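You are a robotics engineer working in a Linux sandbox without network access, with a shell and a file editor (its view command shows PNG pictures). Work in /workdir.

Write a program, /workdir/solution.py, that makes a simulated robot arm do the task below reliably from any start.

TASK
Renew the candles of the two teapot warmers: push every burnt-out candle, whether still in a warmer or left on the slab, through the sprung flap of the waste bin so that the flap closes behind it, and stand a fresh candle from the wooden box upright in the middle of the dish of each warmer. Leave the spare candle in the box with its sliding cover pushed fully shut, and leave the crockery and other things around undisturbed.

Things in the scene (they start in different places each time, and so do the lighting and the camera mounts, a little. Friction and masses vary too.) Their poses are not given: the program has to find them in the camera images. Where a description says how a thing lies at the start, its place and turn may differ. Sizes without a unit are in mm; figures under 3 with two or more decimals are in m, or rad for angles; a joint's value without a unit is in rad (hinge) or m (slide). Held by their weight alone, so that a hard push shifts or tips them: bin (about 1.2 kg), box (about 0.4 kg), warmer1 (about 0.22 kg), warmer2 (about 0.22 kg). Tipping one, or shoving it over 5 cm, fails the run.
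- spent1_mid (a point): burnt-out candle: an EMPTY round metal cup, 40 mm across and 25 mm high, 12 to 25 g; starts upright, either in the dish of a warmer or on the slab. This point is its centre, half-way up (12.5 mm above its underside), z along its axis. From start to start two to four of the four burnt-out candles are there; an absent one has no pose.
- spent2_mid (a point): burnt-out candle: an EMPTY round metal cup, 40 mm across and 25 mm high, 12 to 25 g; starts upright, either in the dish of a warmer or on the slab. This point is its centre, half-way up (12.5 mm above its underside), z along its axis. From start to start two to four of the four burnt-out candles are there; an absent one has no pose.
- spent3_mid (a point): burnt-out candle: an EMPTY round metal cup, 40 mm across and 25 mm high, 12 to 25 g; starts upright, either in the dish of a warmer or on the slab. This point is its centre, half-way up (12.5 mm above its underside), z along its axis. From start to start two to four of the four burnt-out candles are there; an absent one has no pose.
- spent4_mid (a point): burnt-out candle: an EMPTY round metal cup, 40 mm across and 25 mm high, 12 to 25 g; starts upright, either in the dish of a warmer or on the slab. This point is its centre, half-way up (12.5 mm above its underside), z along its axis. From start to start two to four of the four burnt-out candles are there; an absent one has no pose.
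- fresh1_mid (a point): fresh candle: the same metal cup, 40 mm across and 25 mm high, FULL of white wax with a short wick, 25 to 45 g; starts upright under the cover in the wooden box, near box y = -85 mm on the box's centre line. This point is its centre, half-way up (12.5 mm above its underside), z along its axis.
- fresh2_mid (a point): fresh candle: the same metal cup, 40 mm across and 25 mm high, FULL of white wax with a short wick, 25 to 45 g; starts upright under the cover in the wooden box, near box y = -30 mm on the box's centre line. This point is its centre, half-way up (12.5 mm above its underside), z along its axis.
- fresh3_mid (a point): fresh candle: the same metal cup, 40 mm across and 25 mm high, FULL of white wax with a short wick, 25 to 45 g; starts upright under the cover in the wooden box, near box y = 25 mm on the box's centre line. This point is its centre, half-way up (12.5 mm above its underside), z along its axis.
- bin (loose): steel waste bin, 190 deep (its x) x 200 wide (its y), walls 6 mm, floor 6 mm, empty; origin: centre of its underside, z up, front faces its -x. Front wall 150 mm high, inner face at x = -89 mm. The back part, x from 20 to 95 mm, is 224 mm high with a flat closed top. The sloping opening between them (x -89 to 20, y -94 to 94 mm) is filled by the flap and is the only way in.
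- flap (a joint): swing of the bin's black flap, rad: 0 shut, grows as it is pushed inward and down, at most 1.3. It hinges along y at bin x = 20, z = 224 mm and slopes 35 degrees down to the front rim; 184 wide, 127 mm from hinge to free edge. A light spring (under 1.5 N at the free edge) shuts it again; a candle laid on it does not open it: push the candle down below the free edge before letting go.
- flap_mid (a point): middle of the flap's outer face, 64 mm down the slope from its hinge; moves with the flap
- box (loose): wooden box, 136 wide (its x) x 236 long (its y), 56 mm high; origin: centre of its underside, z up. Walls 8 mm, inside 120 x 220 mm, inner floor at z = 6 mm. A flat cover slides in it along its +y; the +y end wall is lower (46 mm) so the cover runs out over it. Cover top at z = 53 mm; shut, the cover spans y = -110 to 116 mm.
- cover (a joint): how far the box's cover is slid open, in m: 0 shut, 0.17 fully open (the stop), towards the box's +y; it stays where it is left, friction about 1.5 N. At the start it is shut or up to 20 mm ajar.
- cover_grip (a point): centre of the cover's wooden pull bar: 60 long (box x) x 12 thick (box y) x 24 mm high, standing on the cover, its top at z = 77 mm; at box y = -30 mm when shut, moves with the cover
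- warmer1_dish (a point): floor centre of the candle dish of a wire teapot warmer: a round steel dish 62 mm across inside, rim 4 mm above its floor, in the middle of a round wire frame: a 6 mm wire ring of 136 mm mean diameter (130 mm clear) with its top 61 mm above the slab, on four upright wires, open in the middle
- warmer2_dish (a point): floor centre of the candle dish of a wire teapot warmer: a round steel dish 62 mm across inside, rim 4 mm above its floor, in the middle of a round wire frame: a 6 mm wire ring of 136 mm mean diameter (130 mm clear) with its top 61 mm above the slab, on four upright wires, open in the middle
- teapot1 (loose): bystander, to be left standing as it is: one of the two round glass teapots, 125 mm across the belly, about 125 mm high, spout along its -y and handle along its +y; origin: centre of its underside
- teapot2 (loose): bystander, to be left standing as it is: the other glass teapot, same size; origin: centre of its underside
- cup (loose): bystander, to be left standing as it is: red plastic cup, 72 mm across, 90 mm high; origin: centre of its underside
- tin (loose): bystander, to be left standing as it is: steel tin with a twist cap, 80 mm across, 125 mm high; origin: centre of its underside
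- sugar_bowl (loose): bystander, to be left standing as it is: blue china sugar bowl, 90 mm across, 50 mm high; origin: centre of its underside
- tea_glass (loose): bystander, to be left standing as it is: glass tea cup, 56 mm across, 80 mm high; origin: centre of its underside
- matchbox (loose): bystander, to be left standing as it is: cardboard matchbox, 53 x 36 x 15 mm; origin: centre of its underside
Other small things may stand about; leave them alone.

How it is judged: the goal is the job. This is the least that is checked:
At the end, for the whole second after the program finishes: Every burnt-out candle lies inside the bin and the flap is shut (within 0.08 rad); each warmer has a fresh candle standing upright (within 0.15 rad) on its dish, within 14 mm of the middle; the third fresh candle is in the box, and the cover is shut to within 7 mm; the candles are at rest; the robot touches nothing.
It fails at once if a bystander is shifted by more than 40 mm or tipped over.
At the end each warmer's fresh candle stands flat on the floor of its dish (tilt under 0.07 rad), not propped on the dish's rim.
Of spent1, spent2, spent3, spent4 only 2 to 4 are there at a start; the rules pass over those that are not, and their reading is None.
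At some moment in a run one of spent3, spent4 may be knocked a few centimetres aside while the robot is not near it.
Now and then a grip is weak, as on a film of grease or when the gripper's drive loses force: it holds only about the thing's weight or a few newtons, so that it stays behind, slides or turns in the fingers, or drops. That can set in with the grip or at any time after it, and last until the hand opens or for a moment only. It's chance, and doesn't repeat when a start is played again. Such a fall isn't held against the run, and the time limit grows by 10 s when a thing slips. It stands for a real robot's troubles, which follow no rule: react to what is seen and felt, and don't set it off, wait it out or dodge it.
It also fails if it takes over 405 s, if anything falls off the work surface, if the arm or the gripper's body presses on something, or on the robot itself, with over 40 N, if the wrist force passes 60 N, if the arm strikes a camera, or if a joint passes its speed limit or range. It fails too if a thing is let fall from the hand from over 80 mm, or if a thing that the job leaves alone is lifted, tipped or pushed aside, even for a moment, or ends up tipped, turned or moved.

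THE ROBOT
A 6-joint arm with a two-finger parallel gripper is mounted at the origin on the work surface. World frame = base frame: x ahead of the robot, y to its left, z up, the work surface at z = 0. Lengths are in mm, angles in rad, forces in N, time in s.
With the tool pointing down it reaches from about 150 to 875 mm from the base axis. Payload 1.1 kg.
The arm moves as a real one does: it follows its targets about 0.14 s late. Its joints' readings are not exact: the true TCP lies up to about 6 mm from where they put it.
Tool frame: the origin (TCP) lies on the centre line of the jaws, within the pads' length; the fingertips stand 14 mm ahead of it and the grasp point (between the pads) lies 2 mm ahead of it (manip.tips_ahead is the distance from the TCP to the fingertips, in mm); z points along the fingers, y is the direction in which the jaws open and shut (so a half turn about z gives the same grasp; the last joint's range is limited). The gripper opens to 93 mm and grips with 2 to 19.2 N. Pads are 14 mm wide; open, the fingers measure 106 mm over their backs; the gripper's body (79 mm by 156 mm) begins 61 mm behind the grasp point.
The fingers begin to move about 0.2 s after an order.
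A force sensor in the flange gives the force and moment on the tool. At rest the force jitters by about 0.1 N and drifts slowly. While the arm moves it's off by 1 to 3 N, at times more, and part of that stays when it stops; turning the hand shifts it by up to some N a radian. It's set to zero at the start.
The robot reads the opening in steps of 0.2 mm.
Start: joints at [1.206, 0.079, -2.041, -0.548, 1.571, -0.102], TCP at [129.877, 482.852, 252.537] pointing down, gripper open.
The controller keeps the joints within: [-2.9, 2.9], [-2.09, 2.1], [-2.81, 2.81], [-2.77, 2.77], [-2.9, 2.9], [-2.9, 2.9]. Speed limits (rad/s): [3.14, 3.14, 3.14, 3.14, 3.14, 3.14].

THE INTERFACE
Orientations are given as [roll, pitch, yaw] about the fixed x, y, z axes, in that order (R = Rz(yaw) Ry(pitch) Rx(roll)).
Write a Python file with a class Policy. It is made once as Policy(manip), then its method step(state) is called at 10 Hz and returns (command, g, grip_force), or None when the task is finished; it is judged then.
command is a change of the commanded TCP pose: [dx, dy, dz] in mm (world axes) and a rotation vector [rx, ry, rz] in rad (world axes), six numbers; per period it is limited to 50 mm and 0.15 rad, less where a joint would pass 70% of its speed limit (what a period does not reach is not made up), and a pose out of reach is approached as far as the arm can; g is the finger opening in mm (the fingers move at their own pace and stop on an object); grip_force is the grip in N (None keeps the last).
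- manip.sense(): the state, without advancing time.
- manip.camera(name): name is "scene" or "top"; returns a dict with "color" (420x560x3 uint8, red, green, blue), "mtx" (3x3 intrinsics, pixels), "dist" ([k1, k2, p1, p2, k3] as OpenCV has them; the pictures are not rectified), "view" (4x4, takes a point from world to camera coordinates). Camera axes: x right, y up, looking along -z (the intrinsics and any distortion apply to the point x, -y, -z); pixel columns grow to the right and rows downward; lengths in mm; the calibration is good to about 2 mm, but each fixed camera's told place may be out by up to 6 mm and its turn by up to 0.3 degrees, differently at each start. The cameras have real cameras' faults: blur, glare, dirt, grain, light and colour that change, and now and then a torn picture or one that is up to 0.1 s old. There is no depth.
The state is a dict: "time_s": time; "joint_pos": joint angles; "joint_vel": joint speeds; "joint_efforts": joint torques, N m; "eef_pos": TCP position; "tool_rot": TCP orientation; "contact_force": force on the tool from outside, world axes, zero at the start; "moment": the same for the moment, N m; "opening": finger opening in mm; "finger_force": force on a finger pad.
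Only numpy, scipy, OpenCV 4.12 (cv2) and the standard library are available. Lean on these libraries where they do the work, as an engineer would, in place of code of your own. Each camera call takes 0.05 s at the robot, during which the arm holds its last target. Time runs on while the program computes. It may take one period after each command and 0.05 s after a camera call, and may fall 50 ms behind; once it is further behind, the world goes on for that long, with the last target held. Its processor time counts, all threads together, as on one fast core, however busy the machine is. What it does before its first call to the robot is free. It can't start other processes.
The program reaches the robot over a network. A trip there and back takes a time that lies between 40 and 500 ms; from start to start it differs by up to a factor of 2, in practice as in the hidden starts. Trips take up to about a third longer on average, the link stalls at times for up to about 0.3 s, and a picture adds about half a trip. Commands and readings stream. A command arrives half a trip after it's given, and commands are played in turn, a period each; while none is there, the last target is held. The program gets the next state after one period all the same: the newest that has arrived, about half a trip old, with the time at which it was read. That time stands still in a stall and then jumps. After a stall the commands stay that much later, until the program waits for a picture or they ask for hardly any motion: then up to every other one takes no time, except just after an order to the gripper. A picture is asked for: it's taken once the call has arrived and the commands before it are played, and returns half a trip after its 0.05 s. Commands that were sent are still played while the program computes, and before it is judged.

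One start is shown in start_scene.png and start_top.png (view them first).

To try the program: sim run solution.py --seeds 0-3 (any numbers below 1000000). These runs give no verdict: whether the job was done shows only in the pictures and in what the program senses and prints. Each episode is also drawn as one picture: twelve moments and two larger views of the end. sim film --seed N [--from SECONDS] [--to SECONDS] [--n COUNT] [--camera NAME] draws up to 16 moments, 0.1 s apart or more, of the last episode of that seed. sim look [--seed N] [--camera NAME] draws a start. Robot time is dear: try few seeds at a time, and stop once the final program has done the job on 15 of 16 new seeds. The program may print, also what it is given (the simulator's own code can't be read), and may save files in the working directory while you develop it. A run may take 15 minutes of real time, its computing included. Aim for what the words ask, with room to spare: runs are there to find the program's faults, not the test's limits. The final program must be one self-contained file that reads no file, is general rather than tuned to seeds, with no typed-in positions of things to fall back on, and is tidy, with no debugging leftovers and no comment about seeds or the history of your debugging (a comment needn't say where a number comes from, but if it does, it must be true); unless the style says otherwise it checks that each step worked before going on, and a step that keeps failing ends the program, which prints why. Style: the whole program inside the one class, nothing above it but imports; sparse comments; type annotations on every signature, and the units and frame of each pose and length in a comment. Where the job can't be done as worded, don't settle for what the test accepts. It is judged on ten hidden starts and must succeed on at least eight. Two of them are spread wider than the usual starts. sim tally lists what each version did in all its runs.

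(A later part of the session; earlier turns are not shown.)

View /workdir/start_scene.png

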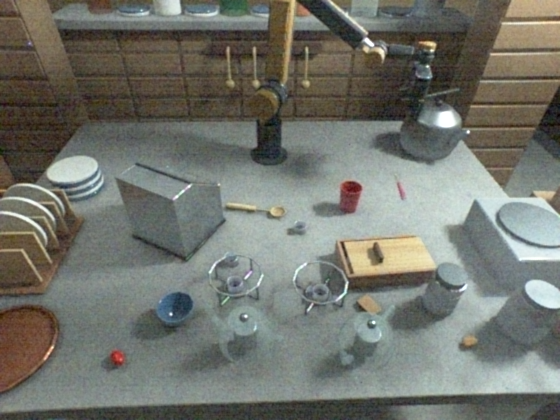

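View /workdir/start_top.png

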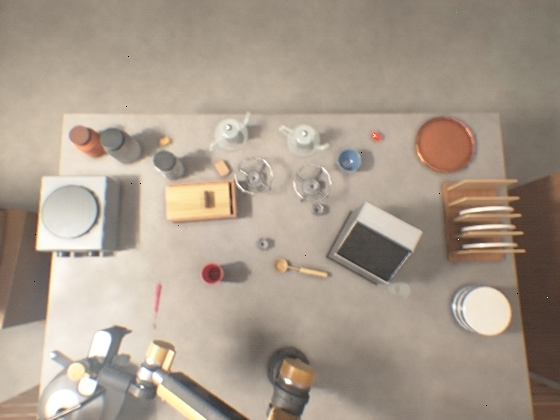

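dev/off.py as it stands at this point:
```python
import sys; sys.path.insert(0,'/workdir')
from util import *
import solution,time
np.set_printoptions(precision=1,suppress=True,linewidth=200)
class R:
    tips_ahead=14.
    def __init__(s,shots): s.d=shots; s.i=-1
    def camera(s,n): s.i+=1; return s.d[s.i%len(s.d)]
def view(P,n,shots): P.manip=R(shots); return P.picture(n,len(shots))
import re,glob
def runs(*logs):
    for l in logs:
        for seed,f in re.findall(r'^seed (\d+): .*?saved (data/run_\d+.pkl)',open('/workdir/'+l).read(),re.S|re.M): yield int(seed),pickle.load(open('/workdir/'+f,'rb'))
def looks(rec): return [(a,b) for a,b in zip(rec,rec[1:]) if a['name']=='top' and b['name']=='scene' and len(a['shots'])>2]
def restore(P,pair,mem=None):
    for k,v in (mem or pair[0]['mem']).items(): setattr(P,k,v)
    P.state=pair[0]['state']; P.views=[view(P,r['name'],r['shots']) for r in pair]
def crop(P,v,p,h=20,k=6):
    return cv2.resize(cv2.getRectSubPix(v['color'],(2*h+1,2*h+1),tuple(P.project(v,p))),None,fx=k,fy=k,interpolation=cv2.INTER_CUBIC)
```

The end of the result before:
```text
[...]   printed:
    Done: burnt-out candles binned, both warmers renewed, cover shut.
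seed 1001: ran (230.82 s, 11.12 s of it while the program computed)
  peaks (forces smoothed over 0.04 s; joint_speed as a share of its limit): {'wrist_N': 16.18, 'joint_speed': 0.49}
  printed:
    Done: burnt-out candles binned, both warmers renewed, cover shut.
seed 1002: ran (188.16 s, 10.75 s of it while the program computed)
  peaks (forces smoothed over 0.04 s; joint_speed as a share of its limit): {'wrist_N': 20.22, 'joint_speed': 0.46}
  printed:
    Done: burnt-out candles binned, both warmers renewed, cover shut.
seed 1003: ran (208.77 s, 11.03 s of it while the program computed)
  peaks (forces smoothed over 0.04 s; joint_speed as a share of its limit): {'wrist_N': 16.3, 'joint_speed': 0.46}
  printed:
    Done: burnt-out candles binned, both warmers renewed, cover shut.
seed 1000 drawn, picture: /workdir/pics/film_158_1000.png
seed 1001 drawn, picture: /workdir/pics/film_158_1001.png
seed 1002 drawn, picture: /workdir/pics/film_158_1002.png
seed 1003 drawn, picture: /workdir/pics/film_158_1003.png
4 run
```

```bash
cd /workdir; cat > dev/ends.py <<'E'
import sys,re,cv2,numpy as np
rows=[]
for s,f in re.findall(r'seed (\d+) drawn, picture: (\S+)',open(sys.argv[1]).read()):
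    im=cv2.imread(f); top=im[675:,:600][100:330,110:490]; sc=im[675:,600:][150:380,90:490]; st=im[:225,:300][75:190,45:245]
    a=np.hstack([cv2.resize(x,(int(x.shape[1]*460/x.shape[0]),460),interpolation=cv2.INTER_CUBIC) for x in(top,sc)]+[cv2.copyMakeBorder(cv2.resize(st,None,fx=2.2,fy=2.2,interpolation=cv2.INTER_CUBIC),0,460-253,0,0,0)])
    cv2.putText(a,s,(5,25),0,.8,(0,0,255),2); rows.append(a)
cv2.imwrite('pics/ends.png',np.vstack(rows))
E
python3 dev/ends.py v1.log
```

View /workdir/pics/ends.png

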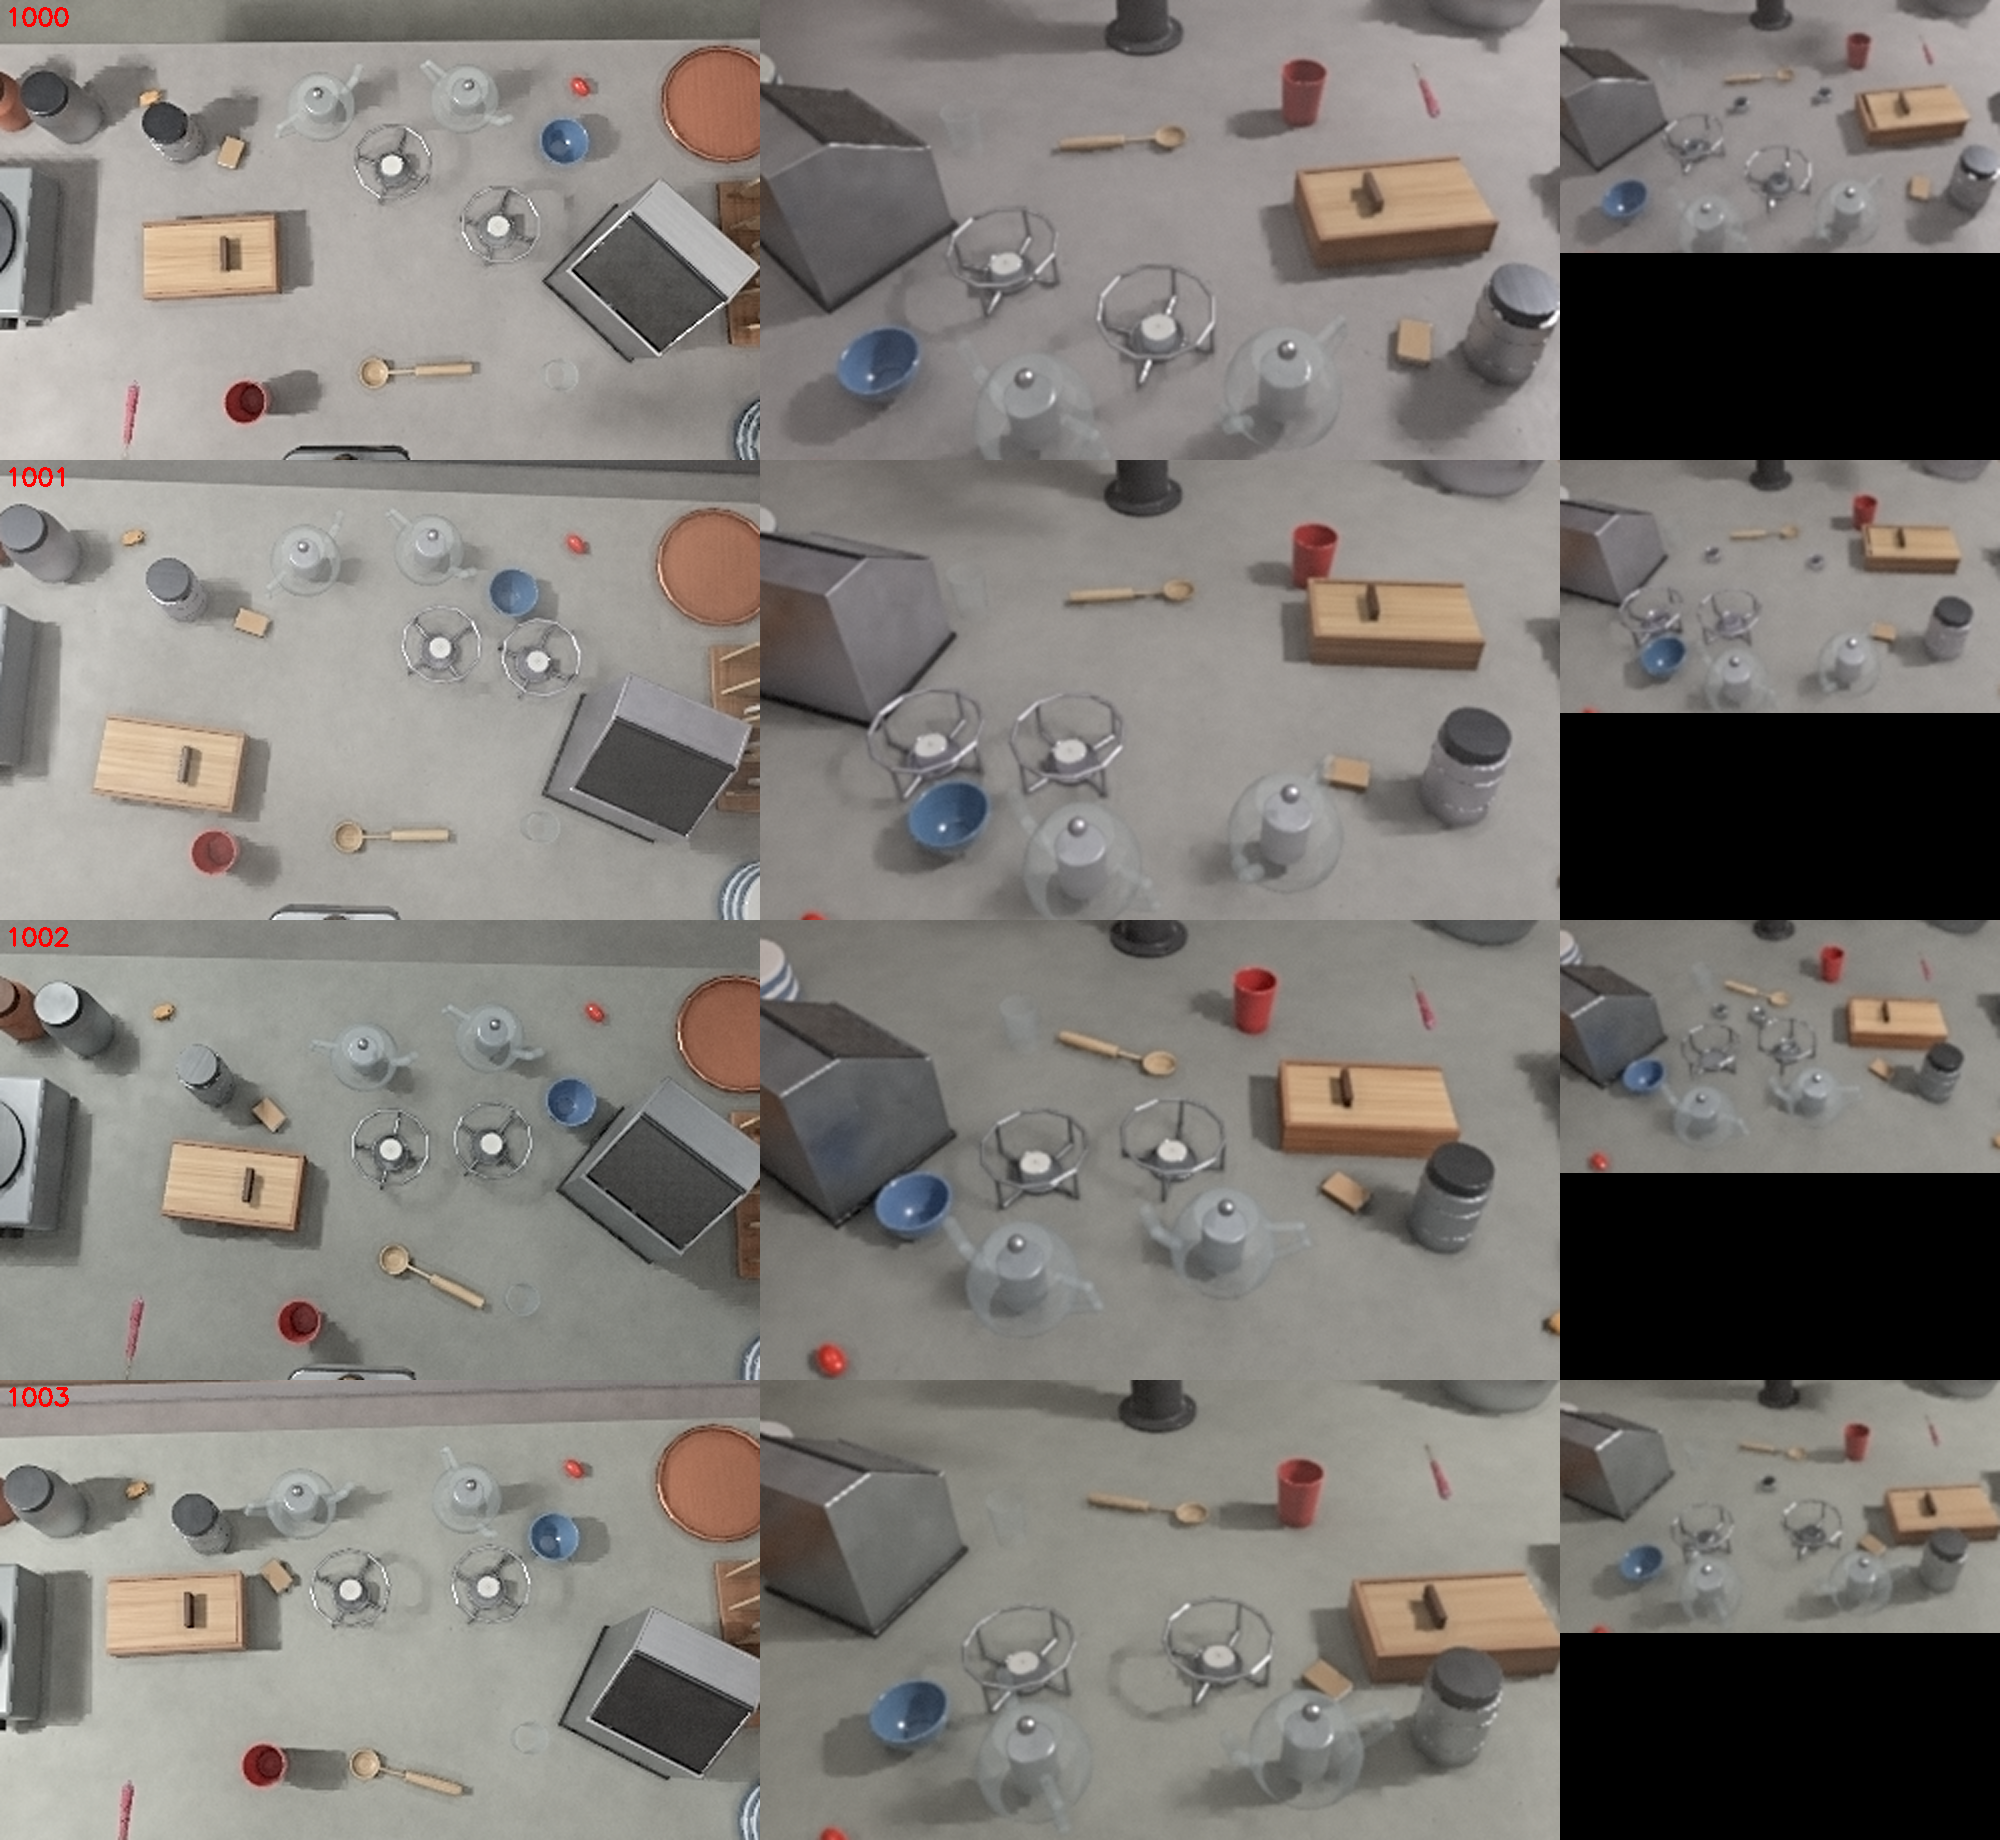

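```bash
cd /workdir; sim run solution.py --seeds 1004-1007 2>&1 | tee v2.log; python3 dev/ends.py v2.log; sim tally | tail -7
```

View /workdir/pics/ends.png

```text
seed 1004: ran (221.23 s, 10.79 s of it while the program computed)
  peaks (forces smoothed over 0.04 s; joint_speed as a share of its limit): {'wrist_N': 16.8, 'joint_speed': 0.51}
  printed:
    Done: burnt-out candles binned, both warmers renewed, cover shut.
seed 1005: ran (218.66 s, 12.12 s of it while the program computed)
  peaks (forces smoothed over 0.04 s; joint_speed as a share of its limit): {'wrist_N': 19.94, 'joint_speed': 0.46}
  printed:
    Stopped: the rest is done, but 1 candle(s) went missing and were not seen again
seed 1006: ran (162.07 s, 9.99 s of it while the program computed)
  peaks (forces smoothed over 0.04 s; joint_speed as a share of its limit): {'wrist_N': 19.96, 'joint_speed': 0.44}
  printed:
    Done: burnt-out candles binned, both warmers renewed, cover shut.
seed 1007: stopped at 118.67 s: the arm or the gripper's body pressed on something with over 40 N (arm forearm on bin_c9) (118.67 s, 8.72 s of it while the program computed)
  peaks (forces smoothed over 0.04 s; joint_speed as a share of its limit): {'wrist_N': 9.13, 'joint_speed': 0.49}
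seed 1004 drawn, picture: /workdir/pics/film_162_1004.png
seed 1005 drawn, picture: /workdir/pics/film_162_1005.png
seed 1006 drawn, picture: /workdir/pics/film_162_1006.png
seed 1007 drawn, picture: /workdir/pics/film_162_1007.png
4 run
version 6, dev/exp2.py: 1 runs, on seeds 4; peak wrist force 15 N, highest fall 0 mm, largest shift of a thing to be left alone 0 mm
version 7, dev/dbg.py: 1 runs, on seeds 4; peak wrist force 19 N, highest fall 33 mm, largest shift of a thing to be left alone 0 mm
version 8, dev/dbg.py: 4 runs, on seeds 1-2,9,11; peak wrist force 20 N, highest fall 45 mm, largest shift of a thing to be left alone 0 mm
version 9, dev/drop.py: 12 runs, on seeds 0,3,14,16-20; peak wrist force 43 N, highest fall 696 mm, largest shift of a thing to be left alone 14 mm
version 10, dev/dbg.py: 4 runs, on seeds 100-103; peak wrist force 20 N, highest fall 45 mm, largest shift of a thing to be left alone 0 mm
version 11, dev/dbg.py: 10 runs, on seeds 203,209,226,228,239,241,273,275; peak wrist force 27 N, highest fall 45 mm, largest shift of a thing to be left alone 0 mm
version 12, solution.py as it stands: 8 runs, on seeds 1000-1007; peak wrist force 20 N, highest fall 45 mm, largest shift of a thing to be left alone 0 mm
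```

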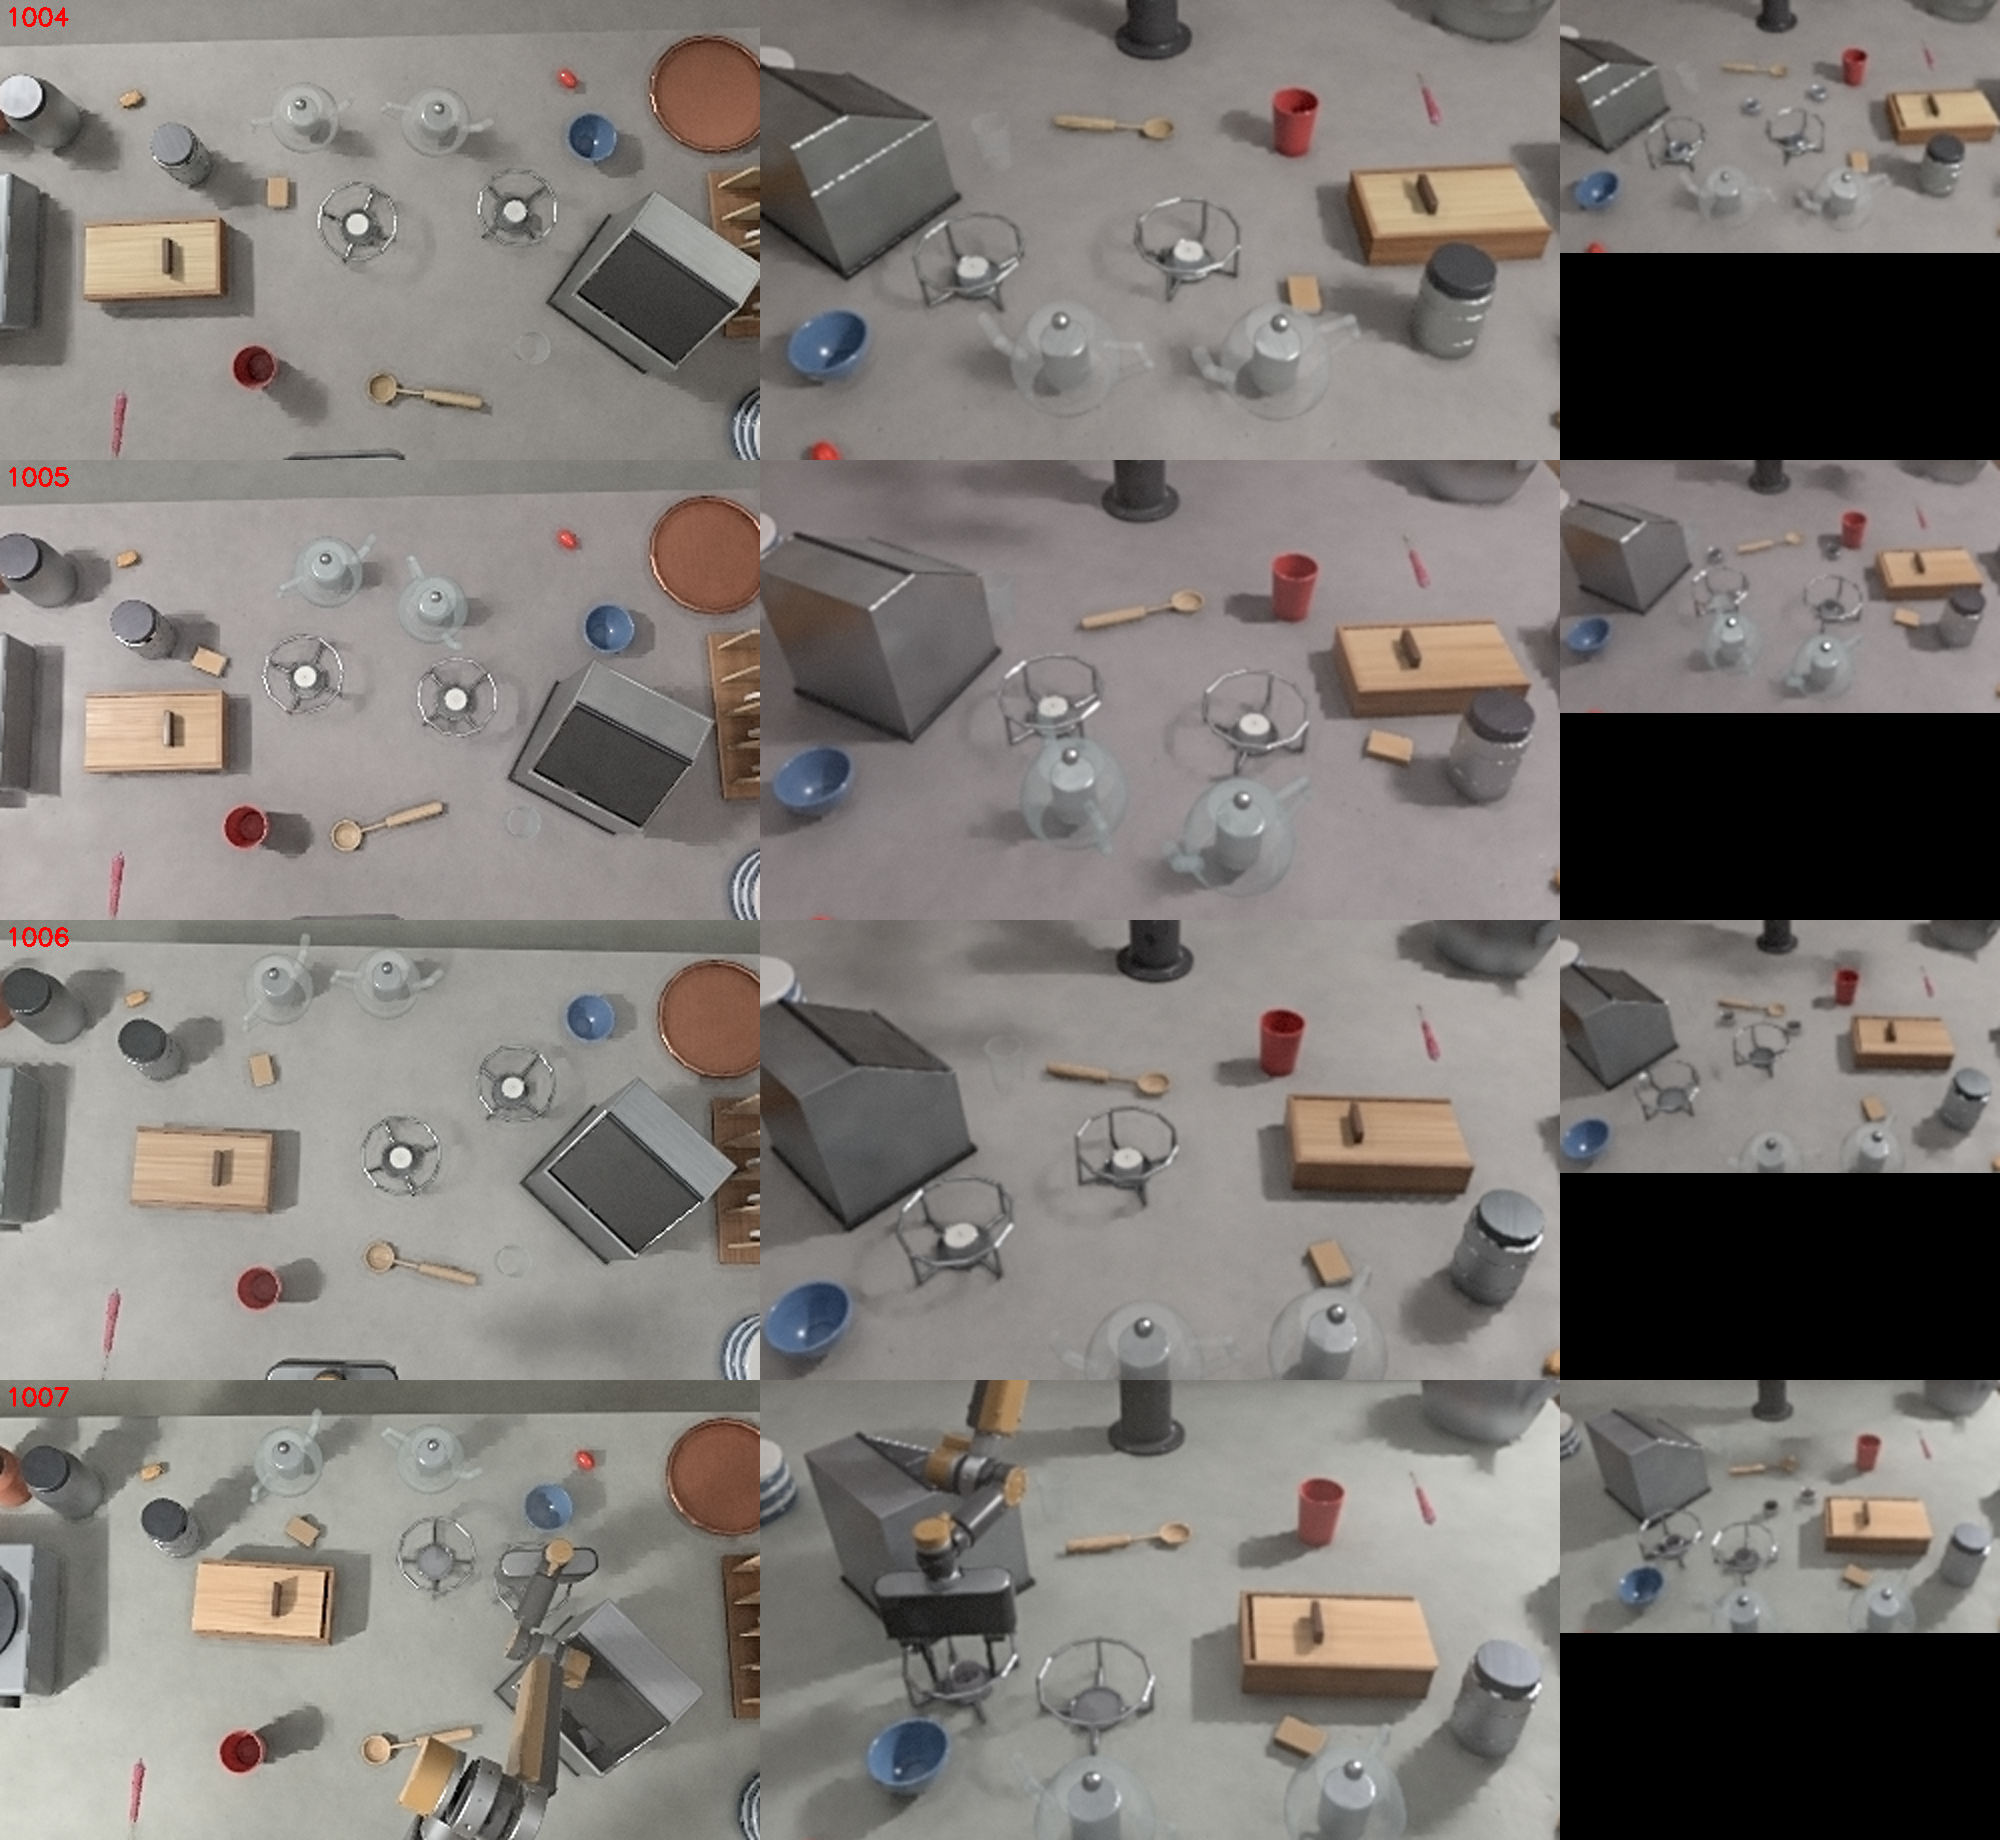

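```bash
cd /workdir/dev; cat > t37.py <<'E'
from off import *
from scipy.optimize import least_squares
from scipy.spatial.transform import Rotation as Ro
S=[]
for seed,(rec,track) in runs('r5.log','r4.log'): S+=[t[0] for t in track[::15]]
q=np.array([s['joint_pos'] for s in S]); p=np.array([s['eef_pos'] for s in S]); R=Ro.from_euler('xyz',[s['tool_rot'] for s in S]); z=R.apply([0,0,1])
np.set_printoptions(precision=3)
print(q.min(0),q.max(0))
er=np.c_[np.cos(q[:,0]),np.sin(q[:,0]),0*q[:,0]]; et=np.c_[-er[:,1],er[:,0],0*q[:,0]]; ez=np.array([[0,0,1.]])+0*er
def rot(a): return [er*np.sin(a)[:,None]+ez*np.cos(a)[:,None],er*np.cos(a)[:,None]-ez*np.sin(a)[:,None]]
a2=q[:,1]; a3=a2-q[:,2]; a4=a3+q[:,3]
cols=[ez,er,et,*rot(a2),*rot(a3),*rot(a4),z]
A=np.stack([c.ravel() for c in cols],1); x=np.linalg.lstsq(A,p.ravel(),rcond=None)[0]; print(x,np.abs(A@x-p.ravel()).max())
i=np.abs(z[:,2]+1).argsort()[-1]; print(q[i],z[i],a4[i])
E
python3 t37.py; cd ..; sim film --seed 1007 --from 117.6 --to 118.6 --n 2 --camera scene; sim film --seed 1007 --from 118.6 --to 118.6 --n 1 --camera top
```

```text
[-0.904 -0.883 -2.807 -1.751  1.56  -1.939] [ 1.206  0.895 -1.376 -0.092  1.585  1.907]
[240.2   -0.    51.08 395.25   0.   372.98   0.   148.02   0.   187.26] 5.115907697472721e-13
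[-0.389 -0.09  -2.803 -1.107  1.569 -0.382] [-0.033  0.012 -0.999] 1.6055117465788473
picture: /workdir/pics/part_7_1007.png
picture: /workdir/pics/part_8_1007.png
```

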